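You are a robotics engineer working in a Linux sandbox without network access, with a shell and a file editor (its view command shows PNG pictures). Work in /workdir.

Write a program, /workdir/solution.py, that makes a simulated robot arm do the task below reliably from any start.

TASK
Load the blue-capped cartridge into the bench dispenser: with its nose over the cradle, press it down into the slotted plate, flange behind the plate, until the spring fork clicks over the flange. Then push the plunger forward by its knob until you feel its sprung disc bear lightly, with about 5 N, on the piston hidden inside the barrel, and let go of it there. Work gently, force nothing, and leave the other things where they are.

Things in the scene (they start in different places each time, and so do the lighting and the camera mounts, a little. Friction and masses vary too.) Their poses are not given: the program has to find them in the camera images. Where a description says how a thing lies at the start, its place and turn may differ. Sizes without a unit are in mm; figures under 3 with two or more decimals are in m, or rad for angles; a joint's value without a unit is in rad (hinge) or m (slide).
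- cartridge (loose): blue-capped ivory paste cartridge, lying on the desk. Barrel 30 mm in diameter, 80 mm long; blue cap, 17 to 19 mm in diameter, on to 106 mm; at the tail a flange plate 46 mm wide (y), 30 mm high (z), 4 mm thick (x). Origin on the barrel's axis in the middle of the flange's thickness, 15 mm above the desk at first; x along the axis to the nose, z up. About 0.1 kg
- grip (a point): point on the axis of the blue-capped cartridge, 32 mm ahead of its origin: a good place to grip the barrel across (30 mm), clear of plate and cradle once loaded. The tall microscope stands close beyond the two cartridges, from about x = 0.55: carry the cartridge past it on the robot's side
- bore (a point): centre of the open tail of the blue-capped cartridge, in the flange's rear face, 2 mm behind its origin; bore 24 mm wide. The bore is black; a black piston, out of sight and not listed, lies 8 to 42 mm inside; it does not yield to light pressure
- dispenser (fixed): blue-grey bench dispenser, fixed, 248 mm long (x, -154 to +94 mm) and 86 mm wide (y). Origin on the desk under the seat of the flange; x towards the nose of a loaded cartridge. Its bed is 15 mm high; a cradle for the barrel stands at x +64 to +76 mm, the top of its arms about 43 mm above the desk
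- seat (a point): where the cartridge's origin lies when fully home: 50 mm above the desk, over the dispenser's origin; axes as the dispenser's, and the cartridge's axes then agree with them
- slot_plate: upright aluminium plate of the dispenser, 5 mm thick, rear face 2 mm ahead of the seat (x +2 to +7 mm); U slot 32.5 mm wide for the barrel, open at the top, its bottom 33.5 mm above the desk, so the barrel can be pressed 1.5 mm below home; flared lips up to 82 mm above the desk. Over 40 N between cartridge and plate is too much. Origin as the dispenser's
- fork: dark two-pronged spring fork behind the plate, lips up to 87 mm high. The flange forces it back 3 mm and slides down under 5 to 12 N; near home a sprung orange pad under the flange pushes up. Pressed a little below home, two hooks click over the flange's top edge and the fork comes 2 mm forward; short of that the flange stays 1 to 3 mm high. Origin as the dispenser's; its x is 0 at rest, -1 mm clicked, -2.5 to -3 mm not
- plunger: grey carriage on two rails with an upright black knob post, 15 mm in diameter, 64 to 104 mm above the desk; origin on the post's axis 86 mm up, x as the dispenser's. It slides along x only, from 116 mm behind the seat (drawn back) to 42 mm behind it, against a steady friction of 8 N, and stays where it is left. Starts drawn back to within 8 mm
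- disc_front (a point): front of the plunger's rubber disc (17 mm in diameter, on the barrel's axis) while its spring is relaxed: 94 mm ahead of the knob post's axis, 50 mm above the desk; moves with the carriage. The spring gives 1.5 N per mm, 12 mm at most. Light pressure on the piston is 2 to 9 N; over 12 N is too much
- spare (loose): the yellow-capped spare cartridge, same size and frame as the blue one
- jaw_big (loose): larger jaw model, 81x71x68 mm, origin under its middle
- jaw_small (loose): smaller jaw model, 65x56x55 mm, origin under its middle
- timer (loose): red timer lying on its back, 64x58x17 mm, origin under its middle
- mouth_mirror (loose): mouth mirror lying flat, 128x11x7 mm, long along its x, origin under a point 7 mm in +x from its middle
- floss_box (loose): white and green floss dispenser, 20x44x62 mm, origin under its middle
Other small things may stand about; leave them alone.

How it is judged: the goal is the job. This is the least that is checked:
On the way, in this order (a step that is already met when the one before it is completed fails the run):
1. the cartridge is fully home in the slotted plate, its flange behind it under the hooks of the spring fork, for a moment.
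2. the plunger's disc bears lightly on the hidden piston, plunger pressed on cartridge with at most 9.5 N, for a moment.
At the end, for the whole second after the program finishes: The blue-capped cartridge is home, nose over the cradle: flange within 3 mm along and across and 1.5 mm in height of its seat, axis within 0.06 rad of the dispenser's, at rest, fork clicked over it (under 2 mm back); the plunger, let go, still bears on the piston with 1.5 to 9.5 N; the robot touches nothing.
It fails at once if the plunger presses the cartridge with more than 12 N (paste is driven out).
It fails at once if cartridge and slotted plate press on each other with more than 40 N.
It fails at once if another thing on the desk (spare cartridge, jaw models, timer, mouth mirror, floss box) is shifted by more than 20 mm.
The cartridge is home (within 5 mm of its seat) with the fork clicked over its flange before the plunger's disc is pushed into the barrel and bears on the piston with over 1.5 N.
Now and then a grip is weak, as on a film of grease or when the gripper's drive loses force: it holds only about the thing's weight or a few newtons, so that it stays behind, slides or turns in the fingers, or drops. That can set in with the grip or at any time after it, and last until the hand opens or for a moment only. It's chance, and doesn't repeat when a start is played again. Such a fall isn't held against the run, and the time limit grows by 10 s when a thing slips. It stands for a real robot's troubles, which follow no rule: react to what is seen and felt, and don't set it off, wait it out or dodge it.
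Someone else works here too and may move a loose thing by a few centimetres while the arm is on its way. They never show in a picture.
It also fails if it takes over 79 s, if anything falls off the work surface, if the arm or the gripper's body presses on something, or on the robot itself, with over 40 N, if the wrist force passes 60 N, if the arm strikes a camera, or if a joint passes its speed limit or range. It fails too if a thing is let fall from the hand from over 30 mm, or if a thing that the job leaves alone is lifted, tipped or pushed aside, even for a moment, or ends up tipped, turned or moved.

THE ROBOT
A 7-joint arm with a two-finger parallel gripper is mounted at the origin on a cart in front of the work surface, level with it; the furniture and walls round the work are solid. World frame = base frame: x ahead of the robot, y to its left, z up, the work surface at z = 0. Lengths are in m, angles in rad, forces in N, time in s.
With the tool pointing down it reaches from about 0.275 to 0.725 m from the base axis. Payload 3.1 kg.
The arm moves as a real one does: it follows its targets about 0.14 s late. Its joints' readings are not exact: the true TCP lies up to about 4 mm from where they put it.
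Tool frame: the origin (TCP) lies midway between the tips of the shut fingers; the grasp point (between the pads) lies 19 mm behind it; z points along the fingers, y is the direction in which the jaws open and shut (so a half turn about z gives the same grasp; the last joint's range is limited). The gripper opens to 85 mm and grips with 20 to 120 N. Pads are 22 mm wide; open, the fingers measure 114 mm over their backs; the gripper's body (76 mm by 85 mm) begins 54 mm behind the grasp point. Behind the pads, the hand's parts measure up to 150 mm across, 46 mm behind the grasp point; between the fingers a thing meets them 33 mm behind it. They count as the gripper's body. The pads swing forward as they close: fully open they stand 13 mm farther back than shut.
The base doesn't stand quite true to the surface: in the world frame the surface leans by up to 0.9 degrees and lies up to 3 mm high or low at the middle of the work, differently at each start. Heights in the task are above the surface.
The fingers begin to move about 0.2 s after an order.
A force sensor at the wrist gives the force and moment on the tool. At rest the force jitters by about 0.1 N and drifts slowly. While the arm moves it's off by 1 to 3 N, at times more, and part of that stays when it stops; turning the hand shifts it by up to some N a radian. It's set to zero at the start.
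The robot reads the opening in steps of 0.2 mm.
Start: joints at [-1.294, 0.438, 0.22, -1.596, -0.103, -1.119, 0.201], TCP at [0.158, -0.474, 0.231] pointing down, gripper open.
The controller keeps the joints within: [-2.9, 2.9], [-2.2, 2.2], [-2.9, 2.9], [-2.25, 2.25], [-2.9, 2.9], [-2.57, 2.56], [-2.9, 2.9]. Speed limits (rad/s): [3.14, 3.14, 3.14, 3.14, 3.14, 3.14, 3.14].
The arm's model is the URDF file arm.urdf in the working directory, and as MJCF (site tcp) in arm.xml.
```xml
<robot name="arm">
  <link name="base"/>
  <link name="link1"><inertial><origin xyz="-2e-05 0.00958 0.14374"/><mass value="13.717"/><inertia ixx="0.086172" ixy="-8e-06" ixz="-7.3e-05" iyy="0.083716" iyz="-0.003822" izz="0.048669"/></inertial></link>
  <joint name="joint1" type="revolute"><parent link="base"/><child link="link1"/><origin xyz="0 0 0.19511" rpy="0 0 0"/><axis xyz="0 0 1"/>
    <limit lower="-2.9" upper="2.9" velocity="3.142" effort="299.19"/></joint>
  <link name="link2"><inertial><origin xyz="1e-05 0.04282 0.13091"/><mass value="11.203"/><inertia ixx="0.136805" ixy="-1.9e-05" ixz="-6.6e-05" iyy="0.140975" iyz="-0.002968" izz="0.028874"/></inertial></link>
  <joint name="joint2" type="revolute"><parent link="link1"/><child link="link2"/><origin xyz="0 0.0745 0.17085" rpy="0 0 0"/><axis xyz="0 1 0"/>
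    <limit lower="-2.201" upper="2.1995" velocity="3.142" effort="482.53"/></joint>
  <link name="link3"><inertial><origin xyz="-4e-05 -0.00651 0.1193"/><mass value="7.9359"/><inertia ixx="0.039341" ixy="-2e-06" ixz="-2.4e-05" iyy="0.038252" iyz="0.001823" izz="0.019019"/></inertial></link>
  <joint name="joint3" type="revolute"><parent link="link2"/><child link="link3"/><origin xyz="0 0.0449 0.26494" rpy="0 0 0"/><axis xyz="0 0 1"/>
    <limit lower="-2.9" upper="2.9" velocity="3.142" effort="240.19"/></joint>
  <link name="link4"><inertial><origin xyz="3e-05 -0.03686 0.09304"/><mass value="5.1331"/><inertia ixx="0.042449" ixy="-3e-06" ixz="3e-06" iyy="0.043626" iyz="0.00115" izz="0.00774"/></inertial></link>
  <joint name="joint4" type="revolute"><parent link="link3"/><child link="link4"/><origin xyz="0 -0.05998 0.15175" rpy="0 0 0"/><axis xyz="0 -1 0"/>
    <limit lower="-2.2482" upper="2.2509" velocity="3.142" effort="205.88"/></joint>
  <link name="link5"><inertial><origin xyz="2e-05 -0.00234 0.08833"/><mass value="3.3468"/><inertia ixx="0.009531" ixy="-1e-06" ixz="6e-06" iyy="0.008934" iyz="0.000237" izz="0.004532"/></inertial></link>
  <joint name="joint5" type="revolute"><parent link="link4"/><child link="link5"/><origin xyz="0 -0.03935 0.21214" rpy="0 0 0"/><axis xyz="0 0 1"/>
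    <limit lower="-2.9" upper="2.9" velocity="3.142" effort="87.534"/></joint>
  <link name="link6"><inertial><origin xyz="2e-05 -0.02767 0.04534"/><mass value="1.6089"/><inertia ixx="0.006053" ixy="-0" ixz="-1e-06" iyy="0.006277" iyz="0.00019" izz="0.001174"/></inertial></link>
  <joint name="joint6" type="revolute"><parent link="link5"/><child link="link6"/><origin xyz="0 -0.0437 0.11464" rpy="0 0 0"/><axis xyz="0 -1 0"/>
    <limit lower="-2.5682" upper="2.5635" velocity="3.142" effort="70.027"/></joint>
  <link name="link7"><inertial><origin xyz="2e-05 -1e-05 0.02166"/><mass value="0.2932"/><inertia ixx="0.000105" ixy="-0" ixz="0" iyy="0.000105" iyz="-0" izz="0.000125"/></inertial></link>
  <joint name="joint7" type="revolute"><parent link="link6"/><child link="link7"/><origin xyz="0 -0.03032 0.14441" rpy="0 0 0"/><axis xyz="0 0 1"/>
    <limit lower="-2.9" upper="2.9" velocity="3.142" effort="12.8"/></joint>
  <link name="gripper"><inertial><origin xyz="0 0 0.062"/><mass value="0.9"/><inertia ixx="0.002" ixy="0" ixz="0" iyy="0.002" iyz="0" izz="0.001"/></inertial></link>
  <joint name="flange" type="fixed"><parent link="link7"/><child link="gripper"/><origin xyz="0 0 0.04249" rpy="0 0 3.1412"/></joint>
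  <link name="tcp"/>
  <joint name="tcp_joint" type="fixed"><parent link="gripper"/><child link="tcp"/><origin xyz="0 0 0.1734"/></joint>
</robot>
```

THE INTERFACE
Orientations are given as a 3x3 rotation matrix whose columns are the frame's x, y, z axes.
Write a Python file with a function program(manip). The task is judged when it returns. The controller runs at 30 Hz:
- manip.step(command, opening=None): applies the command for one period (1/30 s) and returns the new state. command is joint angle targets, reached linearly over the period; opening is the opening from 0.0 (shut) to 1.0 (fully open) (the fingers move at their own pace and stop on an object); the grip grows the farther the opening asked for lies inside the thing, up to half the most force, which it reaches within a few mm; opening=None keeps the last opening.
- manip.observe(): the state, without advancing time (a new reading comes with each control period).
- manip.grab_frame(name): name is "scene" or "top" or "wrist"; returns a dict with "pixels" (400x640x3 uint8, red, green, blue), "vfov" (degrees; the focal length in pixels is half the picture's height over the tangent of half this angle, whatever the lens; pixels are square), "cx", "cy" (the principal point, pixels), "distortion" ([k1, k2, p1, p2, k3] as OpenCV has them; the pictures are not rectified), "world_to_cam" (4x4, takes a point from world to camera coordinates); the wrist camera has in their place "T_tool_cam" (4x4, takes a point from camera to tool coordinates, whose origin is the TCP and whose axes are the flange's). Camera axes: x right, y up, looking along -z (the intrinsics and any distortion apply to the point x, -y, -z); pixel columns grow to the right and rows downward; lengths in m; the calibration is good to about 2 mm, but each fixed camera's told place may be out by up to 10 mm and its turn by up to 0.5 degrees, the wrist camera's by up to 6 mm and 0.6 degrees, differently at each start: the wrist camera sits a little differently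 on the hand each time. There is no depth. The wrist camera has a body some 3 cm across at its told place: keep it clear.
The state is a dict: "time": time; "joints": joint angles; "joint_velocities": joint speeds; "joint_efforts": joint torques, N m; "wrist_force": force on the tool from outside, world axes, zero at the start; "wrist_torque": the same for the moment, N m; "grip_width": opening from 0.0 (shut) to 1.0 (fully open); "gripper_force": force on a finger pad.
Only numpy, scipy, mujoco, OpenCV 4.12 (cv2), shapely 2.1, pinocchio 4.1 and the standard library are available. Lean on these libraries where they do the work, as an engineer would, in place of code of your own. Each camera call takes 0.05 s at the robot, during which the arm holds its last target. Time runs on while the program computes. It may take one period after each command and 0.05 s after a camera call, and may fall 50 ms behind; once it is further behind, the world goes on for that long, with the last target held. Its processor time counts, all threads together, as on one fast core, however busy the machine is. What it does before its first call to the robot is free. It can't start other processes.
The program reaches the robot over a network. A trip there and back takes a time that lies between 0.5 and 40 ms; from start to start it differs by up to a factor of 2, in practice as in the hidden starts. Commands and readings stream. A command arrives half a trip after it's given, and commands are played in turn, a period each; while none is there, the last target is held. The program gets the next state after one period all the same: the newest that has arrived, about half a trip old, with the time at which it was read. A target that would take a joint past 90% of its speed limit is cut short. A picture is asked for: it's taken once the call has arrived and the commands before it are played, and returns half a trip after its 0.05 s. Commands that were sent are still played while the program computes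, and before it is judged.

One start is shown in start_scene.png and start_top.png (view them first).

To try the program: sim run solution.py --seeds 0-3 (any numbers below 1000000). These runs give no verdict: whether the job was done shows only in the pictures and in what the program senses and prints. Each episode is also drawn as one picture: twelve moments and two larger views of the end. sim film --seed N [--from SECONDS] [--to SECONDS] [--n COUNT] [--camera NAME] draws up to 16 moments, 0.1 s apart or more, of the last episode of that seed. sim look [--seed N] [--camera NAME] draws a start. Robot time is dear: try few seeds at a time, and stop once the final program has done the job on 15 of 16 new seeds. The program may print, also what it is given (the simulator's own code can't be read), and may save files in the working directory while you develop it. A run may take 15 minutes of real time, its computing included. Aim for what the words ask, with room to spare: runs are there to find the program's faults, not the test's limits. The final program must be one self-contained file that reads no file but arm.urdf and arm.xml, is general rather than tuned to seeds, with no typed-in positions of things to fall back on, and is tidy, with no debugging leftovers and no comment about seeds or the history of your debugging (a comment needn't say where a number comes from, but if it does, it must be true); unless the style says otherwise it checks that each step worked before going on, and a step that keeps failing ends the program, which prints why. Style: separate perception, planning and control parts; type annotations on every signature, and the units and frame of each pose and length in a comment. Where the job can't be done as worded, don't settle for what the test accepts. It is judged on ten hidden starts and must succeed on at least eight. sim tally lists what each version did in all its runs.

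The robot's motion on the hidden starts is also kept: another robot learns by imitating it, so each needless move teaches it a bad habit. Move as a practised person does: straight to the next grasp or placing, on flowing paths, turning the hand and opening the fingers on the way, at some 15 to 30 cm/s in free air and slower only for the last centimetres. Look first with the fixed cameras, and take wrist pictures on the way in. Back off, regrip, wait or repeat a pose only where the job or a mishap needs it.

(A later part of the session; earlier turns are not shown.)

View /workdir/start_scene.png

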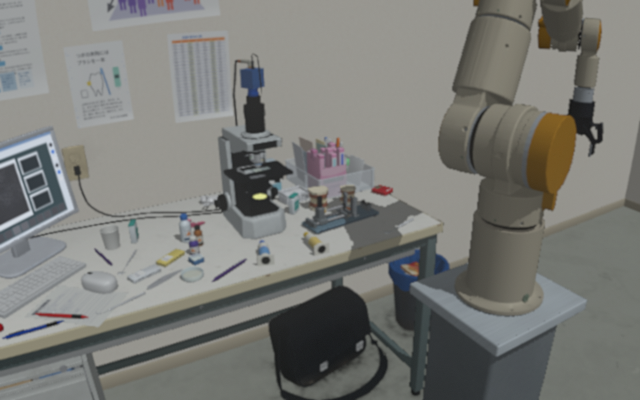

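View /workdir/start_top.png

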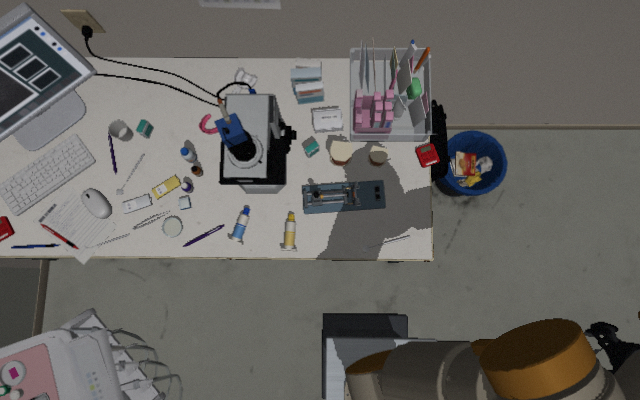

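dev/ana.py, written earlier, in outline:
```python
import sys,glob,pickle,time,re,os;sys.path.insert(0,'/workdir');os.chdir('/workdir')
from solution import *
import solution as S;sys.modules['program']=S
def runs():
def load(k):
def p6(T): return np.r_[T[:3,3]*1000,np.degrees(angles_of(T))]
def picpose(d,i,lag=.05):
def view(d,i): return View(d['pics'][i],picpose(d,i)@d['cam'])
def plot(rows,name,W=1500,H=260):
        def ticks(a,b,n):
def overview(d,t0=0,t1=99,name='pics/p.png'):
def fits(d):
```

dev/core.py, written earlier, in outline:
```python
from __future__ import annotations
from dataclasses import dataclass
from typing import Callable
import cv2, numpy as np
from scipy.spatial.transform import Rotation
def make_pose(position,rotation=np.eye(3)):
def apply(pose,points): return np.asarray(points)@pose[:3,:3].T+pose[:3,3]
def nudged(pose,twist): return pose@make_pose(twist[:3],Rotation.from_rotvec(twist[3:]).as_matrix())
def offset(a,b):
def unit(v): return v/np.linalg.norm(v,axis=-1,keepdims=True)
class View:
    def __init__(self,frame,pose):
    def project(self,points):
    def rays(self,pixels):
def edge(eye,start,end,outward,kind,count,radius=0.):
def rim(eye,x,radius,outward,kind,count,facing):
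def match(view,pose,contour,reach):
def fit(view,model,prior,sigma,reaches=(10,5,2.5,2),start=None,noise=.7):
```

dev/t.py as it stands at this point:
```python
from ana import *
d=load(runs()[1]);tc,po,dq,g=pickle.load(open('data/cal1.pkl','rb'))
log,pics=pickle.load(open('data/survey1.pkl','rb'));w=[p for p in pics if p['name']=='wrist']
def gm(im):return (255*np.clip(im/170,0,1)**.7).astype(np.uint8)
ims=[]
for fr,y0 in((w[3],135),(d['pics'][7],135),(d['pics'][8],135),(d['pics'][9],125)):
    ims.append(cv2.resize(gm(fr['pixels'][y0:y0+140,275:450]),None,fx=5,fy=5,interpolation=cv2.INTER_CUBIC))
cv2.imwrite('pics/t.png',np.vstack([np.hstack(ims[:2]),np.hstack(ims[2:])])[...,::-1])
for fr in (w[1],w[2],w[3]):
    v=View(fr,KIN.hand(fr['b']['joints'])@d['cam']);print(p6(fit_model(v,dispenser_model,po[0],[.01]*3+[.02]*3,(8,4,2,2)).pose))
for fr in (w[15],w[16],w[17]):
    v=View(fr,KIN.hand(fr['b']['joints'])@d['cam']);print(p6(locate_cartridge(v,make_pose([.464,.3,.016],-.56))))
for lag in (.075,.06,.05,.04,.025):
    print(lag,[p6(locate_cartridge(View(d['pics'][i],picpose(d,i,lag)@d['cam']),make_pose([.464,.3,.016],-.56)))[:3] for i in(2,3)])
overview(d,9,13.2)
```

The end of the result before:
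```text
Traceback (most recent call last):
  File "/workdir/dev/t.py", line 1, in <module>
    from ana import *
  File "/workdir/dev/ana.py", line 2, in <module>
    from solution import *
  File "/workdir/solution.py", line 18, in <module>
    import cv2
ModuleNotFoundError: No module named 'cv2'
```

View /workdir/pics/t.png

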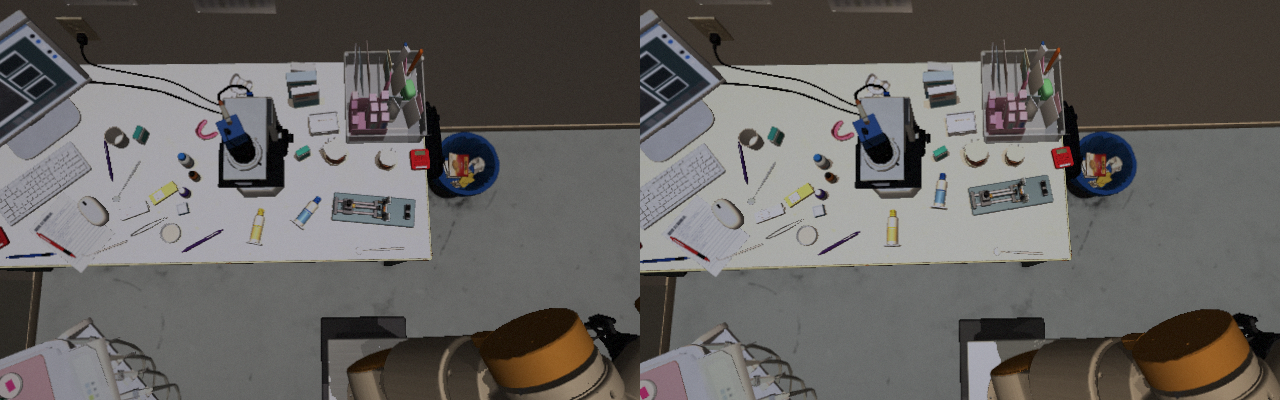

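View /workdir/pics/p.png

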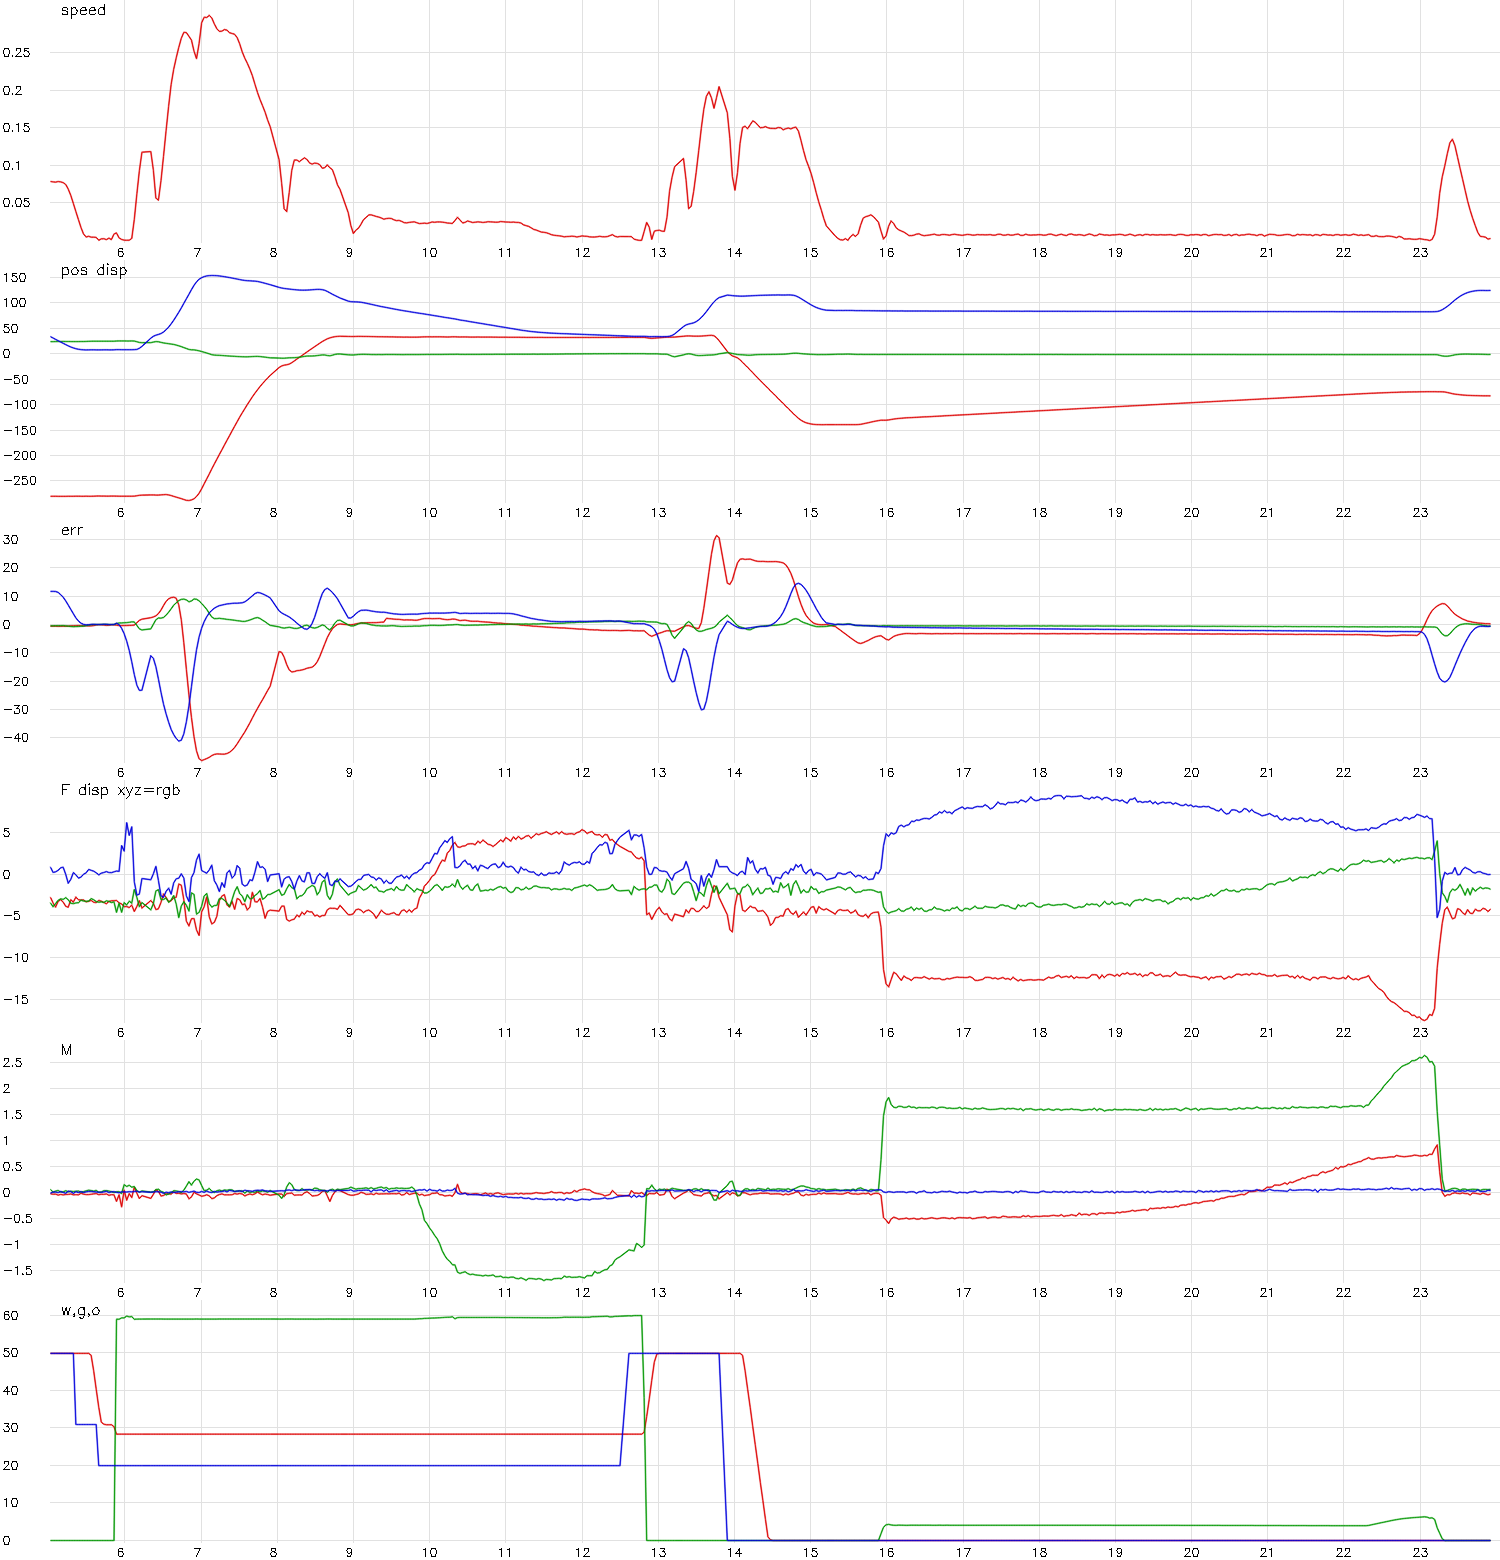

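```bash
cd /workdir; python3 dev/t.py
```

```text
[528.43   5.85   4.25 -77.24   0.03  -0.92]
[528.38   5.68   4.21 -77.26  -0.27  -0.64]
[528.54   5.69   4.28 -77.25  -0.25  -0.55]
[464.73 300.29  16.28 -32.28   0.1   -0.  ]
[464.45 300.08  16.87 -32.32   0.22  -0.  ]
[464.53 300.06  16.9  -32.35  -0.05   0.  ]
0.075 [array([463.77, 298.97,  18.68]), array([463.2 , 301.17,  19.67])]
0.06 [array([464.5 , 300.05,  16.59]), array([463.87, 300.61,  18.07])]
0.05 [array([464.98, 300.62,  15.2 ]), array([464.3 , 300.25,  17.04])]
0.04 [array([465.45, 301.09,  13.83]), array([464.71, 299.91,  16.05])]
0.025 [array([466.16, 301.59,  11.77]), array([465.29, 299.41,  14.59])]
```

View /workdir/pics/t.png

View /workdir/pics/p.png

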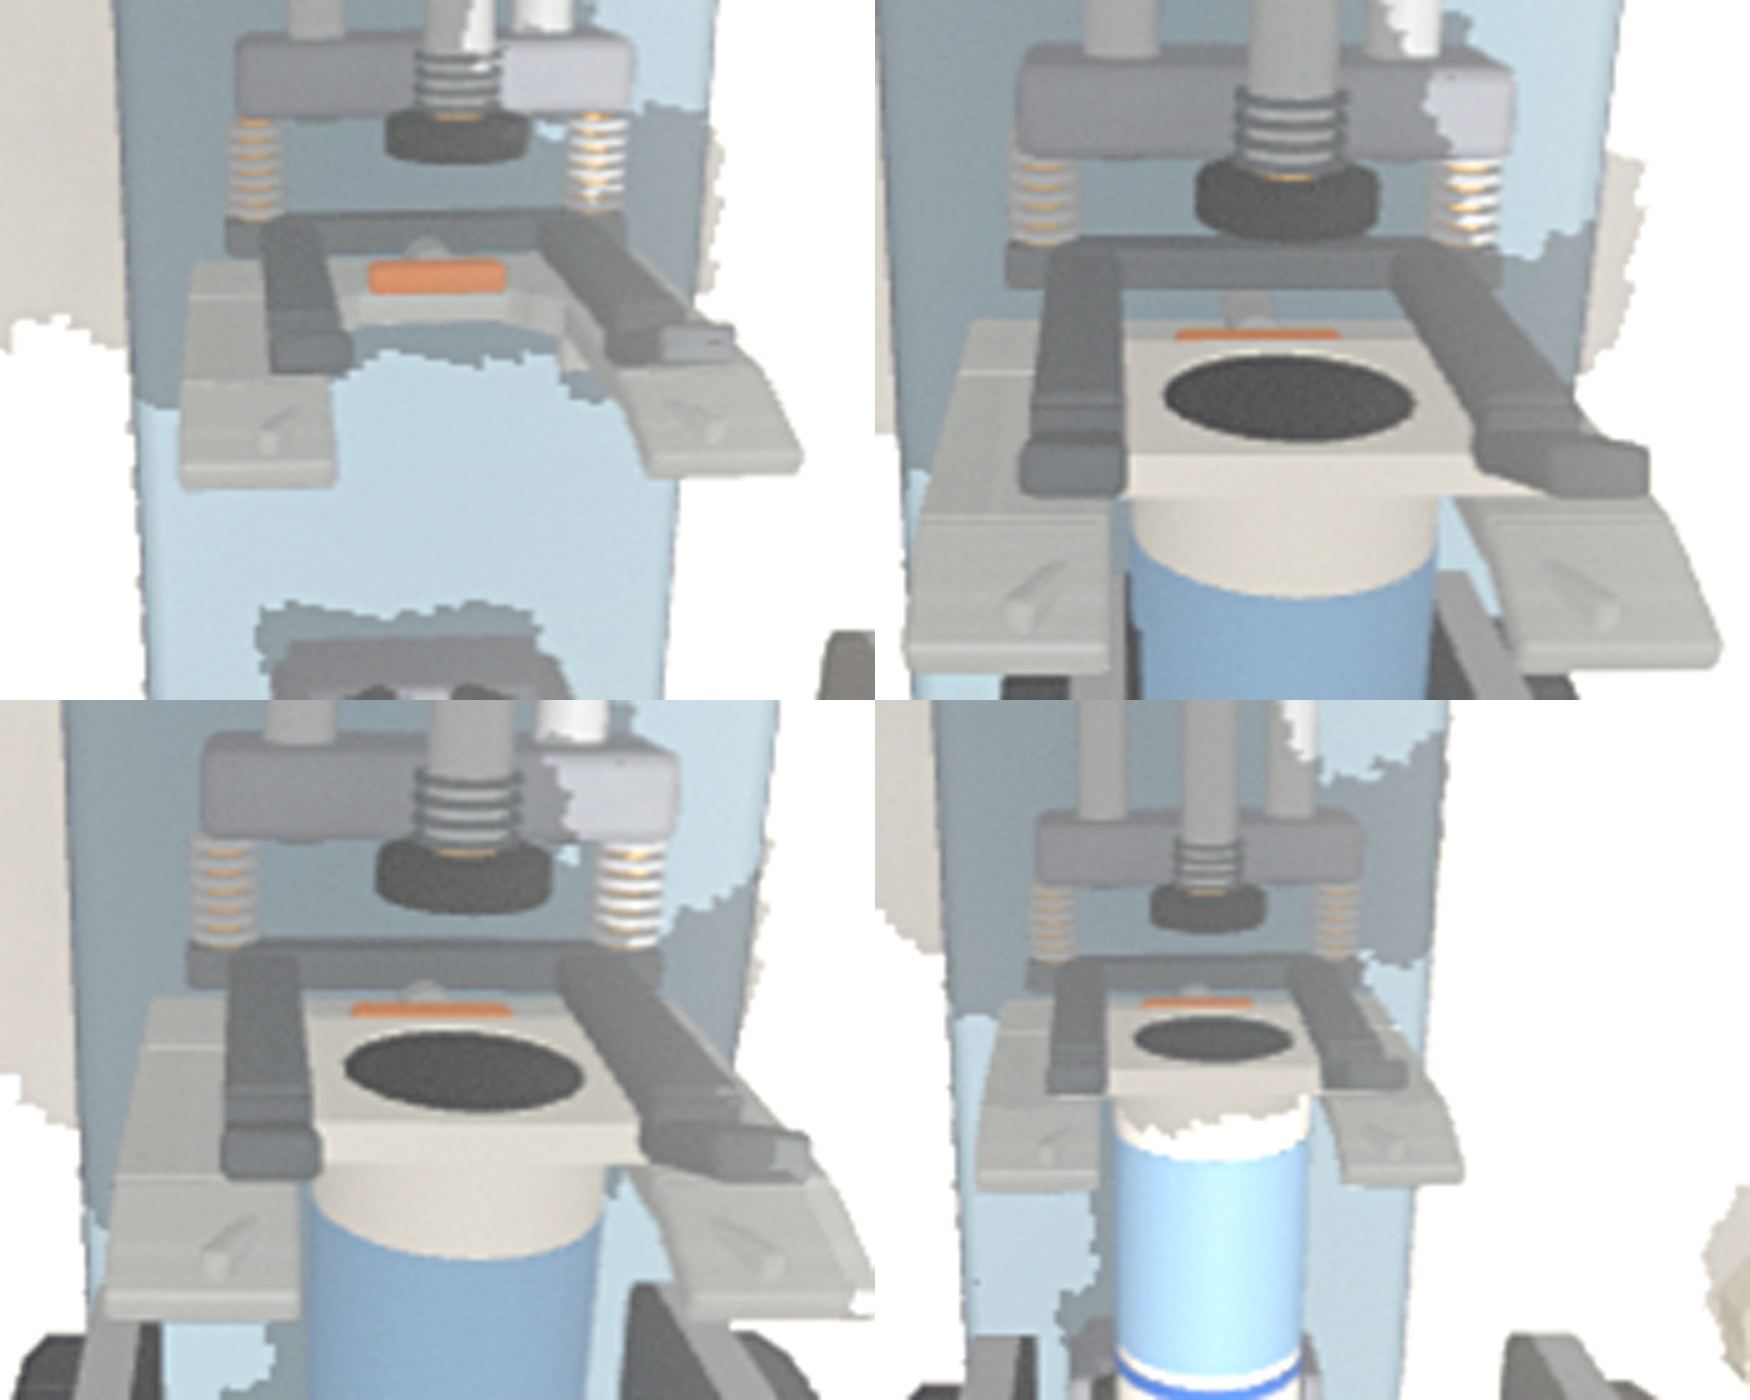

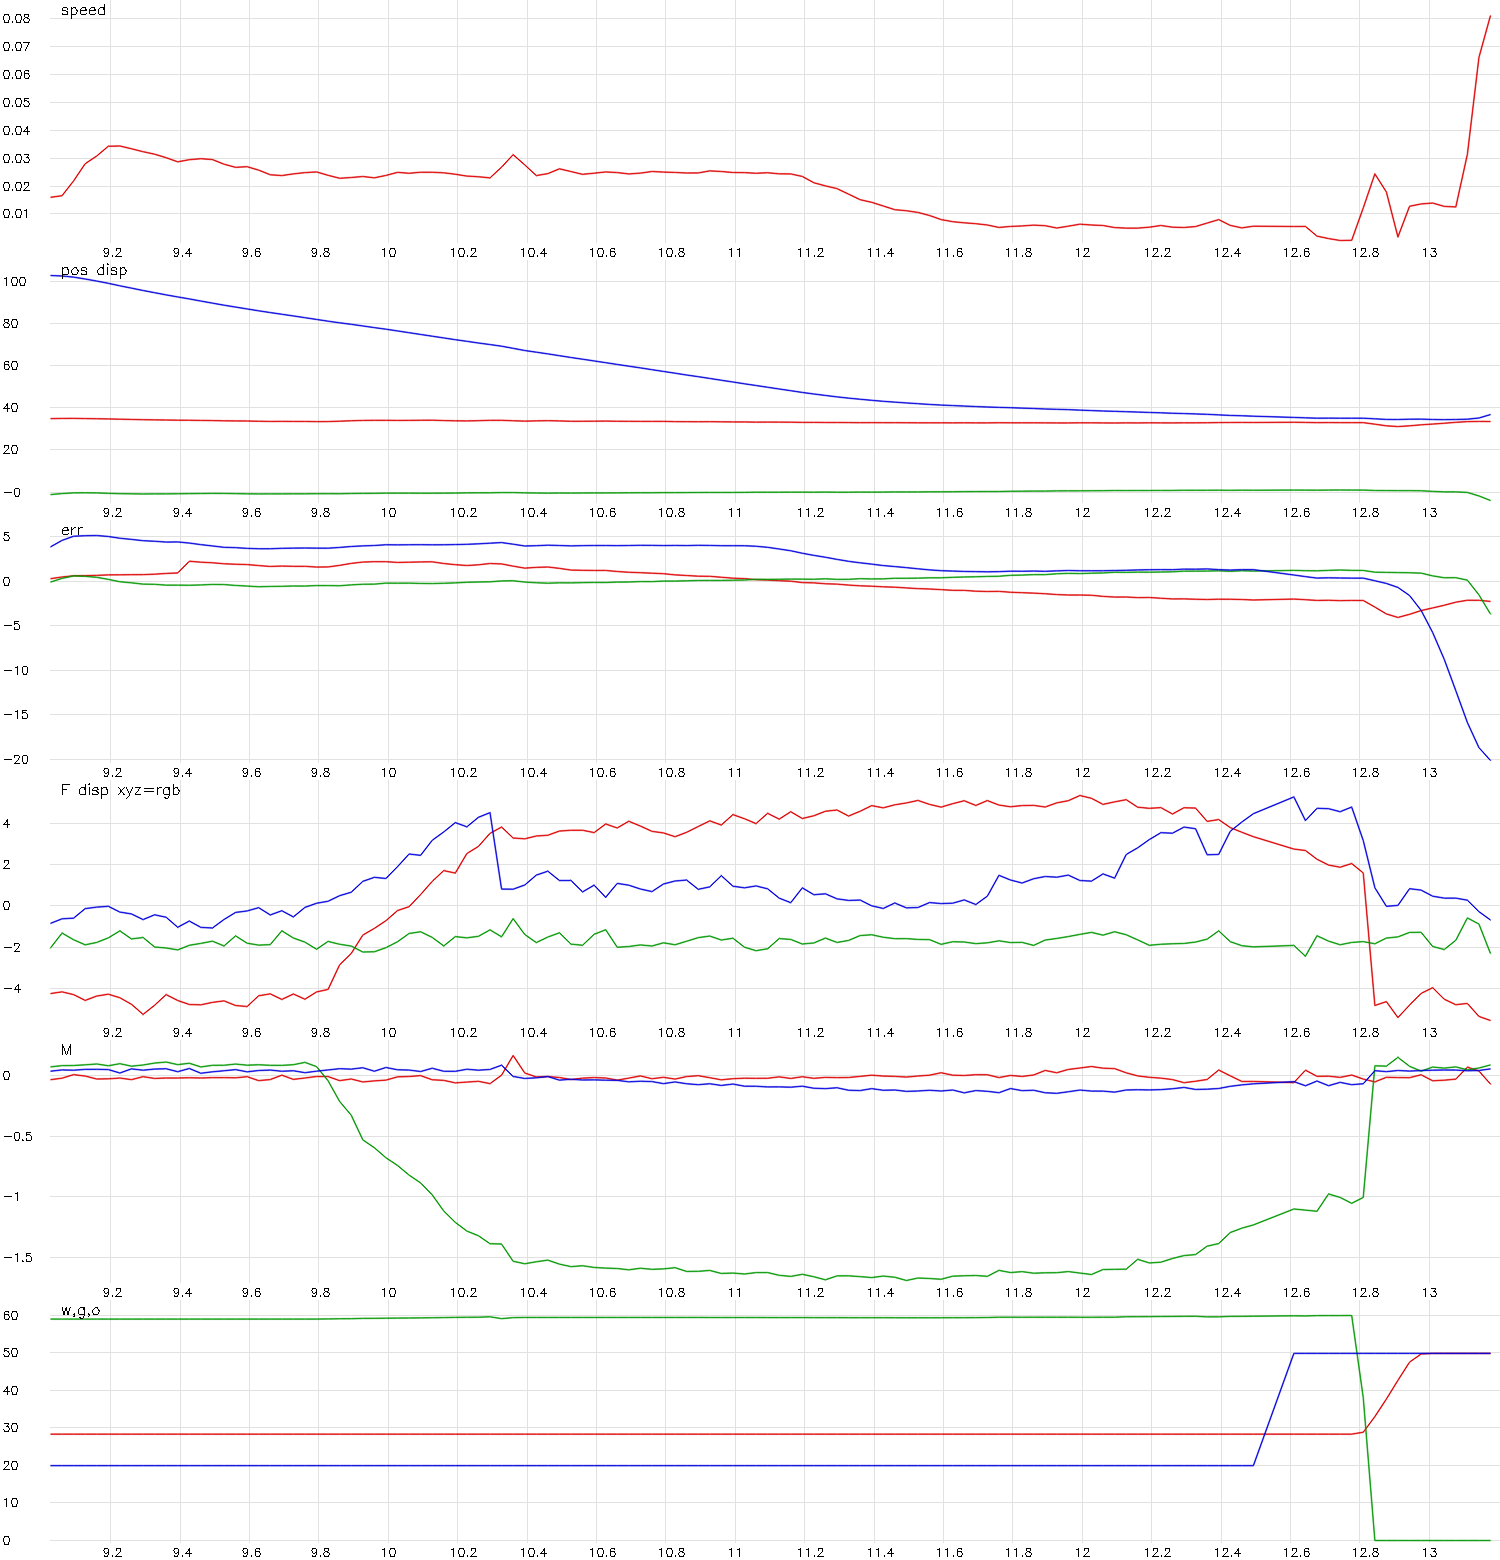

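```bash
cd /workdir; cat > dev/t.py <<'E'
from ana import *
d=load(runs()[1]);t=d['t'];Q=np.array([l[0] for l in d['log']]);A=np.array([l[2]['joints'] for l in d['log']]);E=np.array([l[2]['joint_efforts'] for l in d['log']])
Qd=np.array([np.interp(t-.145,t,Q[:,j]) for j in range(7)]).T;m=(t>8)&(t<18)
i0=np.argmin(abs(t-10))
rows=[('q1 cmd,meas mrad',t[m],np.clip(np.c_[Qd[:,0]-A[i0,0],A[:,0]-A[i0,0]][m]*1000,-25,25)),('err j1 j2 j3',t[m],np.clip((A-Qd)[m][:,:3]*1000,-12,12)),('err j4 5 6 7',t[m],np.clip((A-Qd)[m][:,3:]*1000,-20,20)),('tau1,3',t[m],E[m][:,[0,2]]),('tau5,6,7',t[m],E[m][:,4:])]
plot(rows,'pics/p.png')
E
python3 dev/t.py
```

View /workdir/pics/p.png

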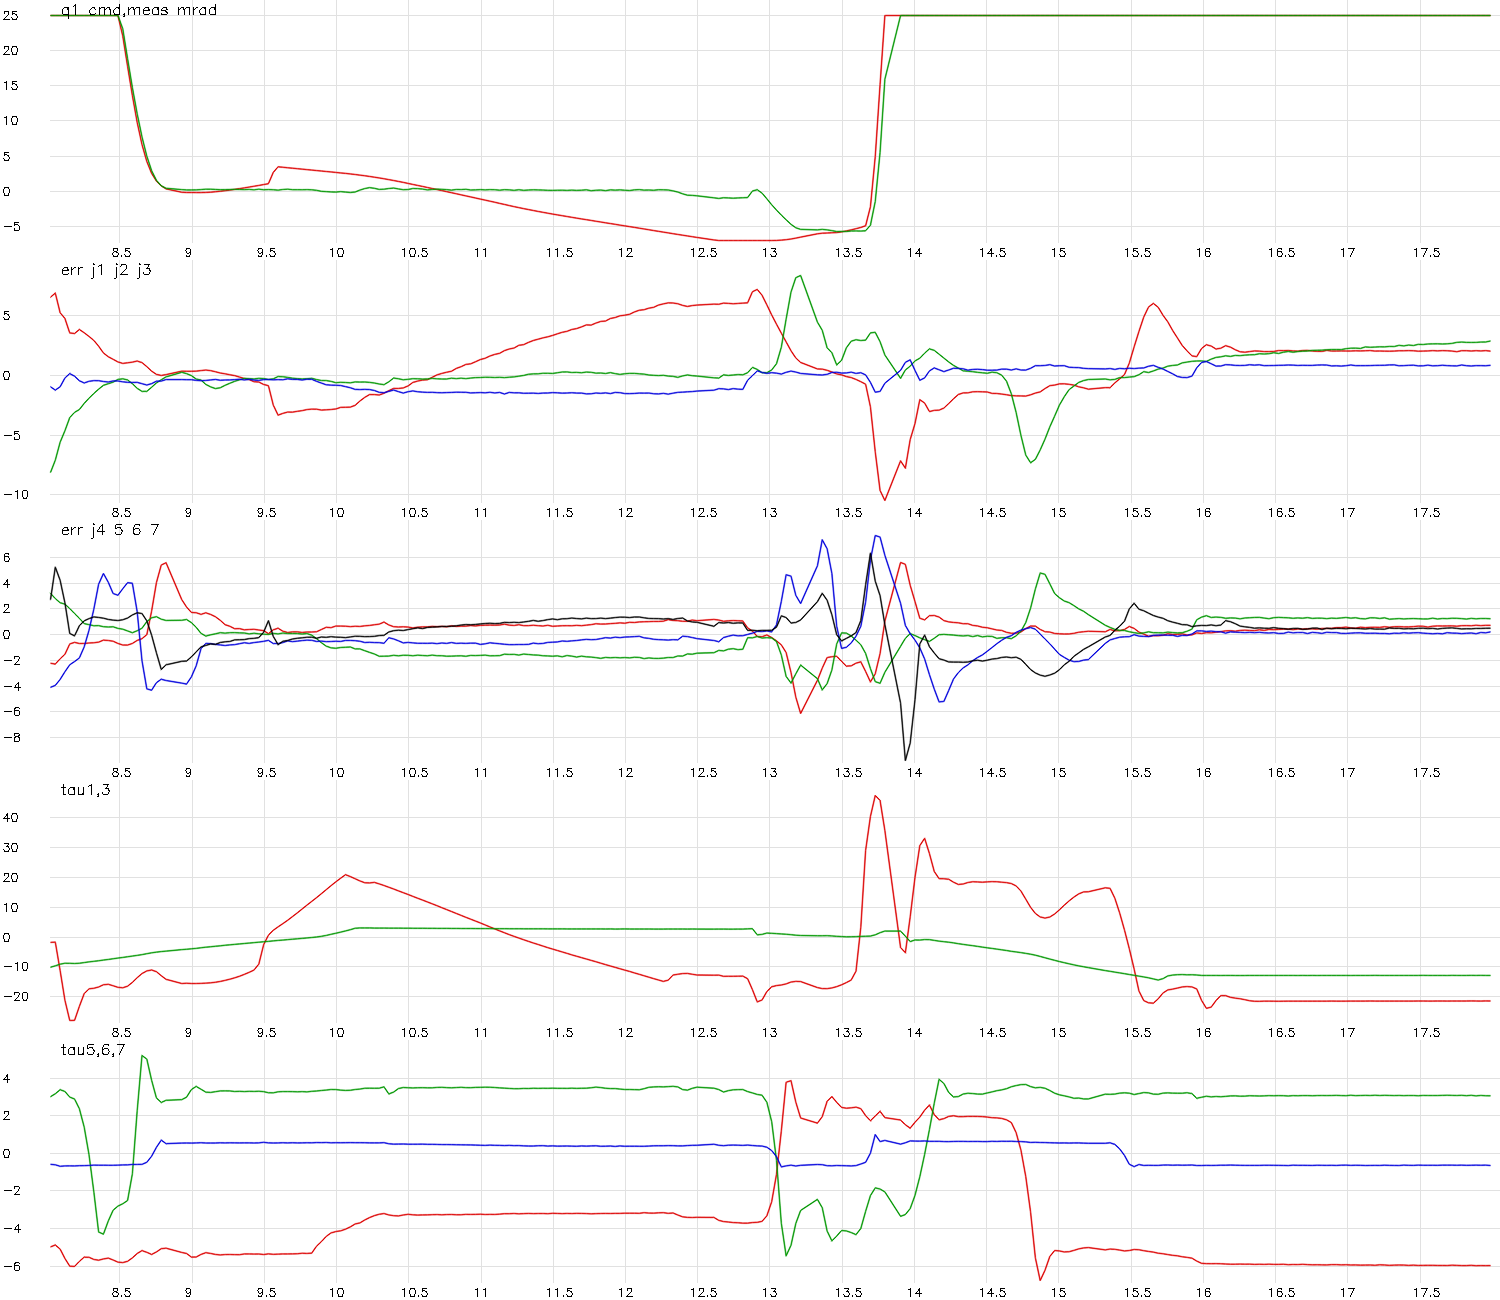

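```bash
cd /workdir; cat > dev/t.py <<'E'
from ana import *
from core import draw
d=load(runs()[1]);tc,po,dq,g=pickle.load(open('data/cal1.pkl','rb'))
log,pics=pickle.load(open('data/survey1.pkl','rb'));w=[p for p in pics if p['name']=='wrist']
def bar(eye): return edge(eye,[-.0108,-.018,.0165],[-.0108,.018,.0165],-X,DARKER,16)
def tips(eye): return np.vstack([edge(eye,[-.0085,s*.016,.087],[-.0085,s*.0205,.087],X,DARKER,8) for s in(1,-1)])
ims=[]
def go(v,P,show):
    o=[]
    for m in(bar,tips):
        f=fit_model(v,m,P,[.01]+[1e-6]*5,(6,3,2));o+=[twist_between(P,f.pose)[0]*1000,f.support]
    print(np.array(o))
    if show:
        c=np.vstack([m(apply(np.linalg.inv(P),v.eye)) for m in(bar,tips)]);ims.append(draw(v,P,(c,c[:,:2],np.zeros(len(c),bool),0),(300,160,430,260),6))
for i in (1,2,3,4,5,6,7,14):
    v=View(w[i],KIN.hand(w[i]['b']['joints']+dq)@tc);go(v,fit_model(v,dispenser_model,po[0],[.002]*3+[.002]*3,(4,2,2)).pose,i in(2,3))
D=make_pose([.5285,.0057,.0042],*np.radians([-77.25,-.25,-.6]))
for i in(8,9):
    v=view(d,i);c=locate_cartridge(v,D@make_pose(SEAT_Z*Z));P=D.copy();P[:3,3]=c[:3,3]-.05*D[:3,2];print(p6(np.linalg.inv(D)@c));go(v,P,1)
    f=fit_model(v,lambda e:dispenser_model(e),D,[.003,.003,.003,.001,.001,.003],(6,3,2));print('rel',p6(np.linalg.inv(f.pose)@c),f.support)
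cv2.imwrite('pics/t.png',np.vstack([np.hstack(ims[:2]),np.hstack(ims[2:])])[...,::-1])
E
python3 dev/t.py
```

View /workdir/pics/t.png

```text
[0. 0. 0. 0.]
[ 0.    0.   -0.52  0.5 ]
[0. 0. 0. 0.]
[ 0.    0.   -1.64  0.5 ]
[ 0.    0.   -1.41  0.12]
[0. 0. 0. 0.]
[ 0.    0.   -0.89  0.06]
[ 0.    0.   -2.19  0.06]
[ 1.03  1.3  48.35 -0.06 -0.29  0.  ]
[0.   0.   1.81 0.81]
rel [ 2.35  1.07 47.12 -0.08 -0.3  -0.01] 0.5660377358490566
[ 1.07  1.04 47.27 -0.08 -0.05  0.  ]
[4.15 1.   1.77 0.88]
rel [ 2.31  1.11 47.05 -0.08 -0.04 -0.01] 0.7241379310344828
```

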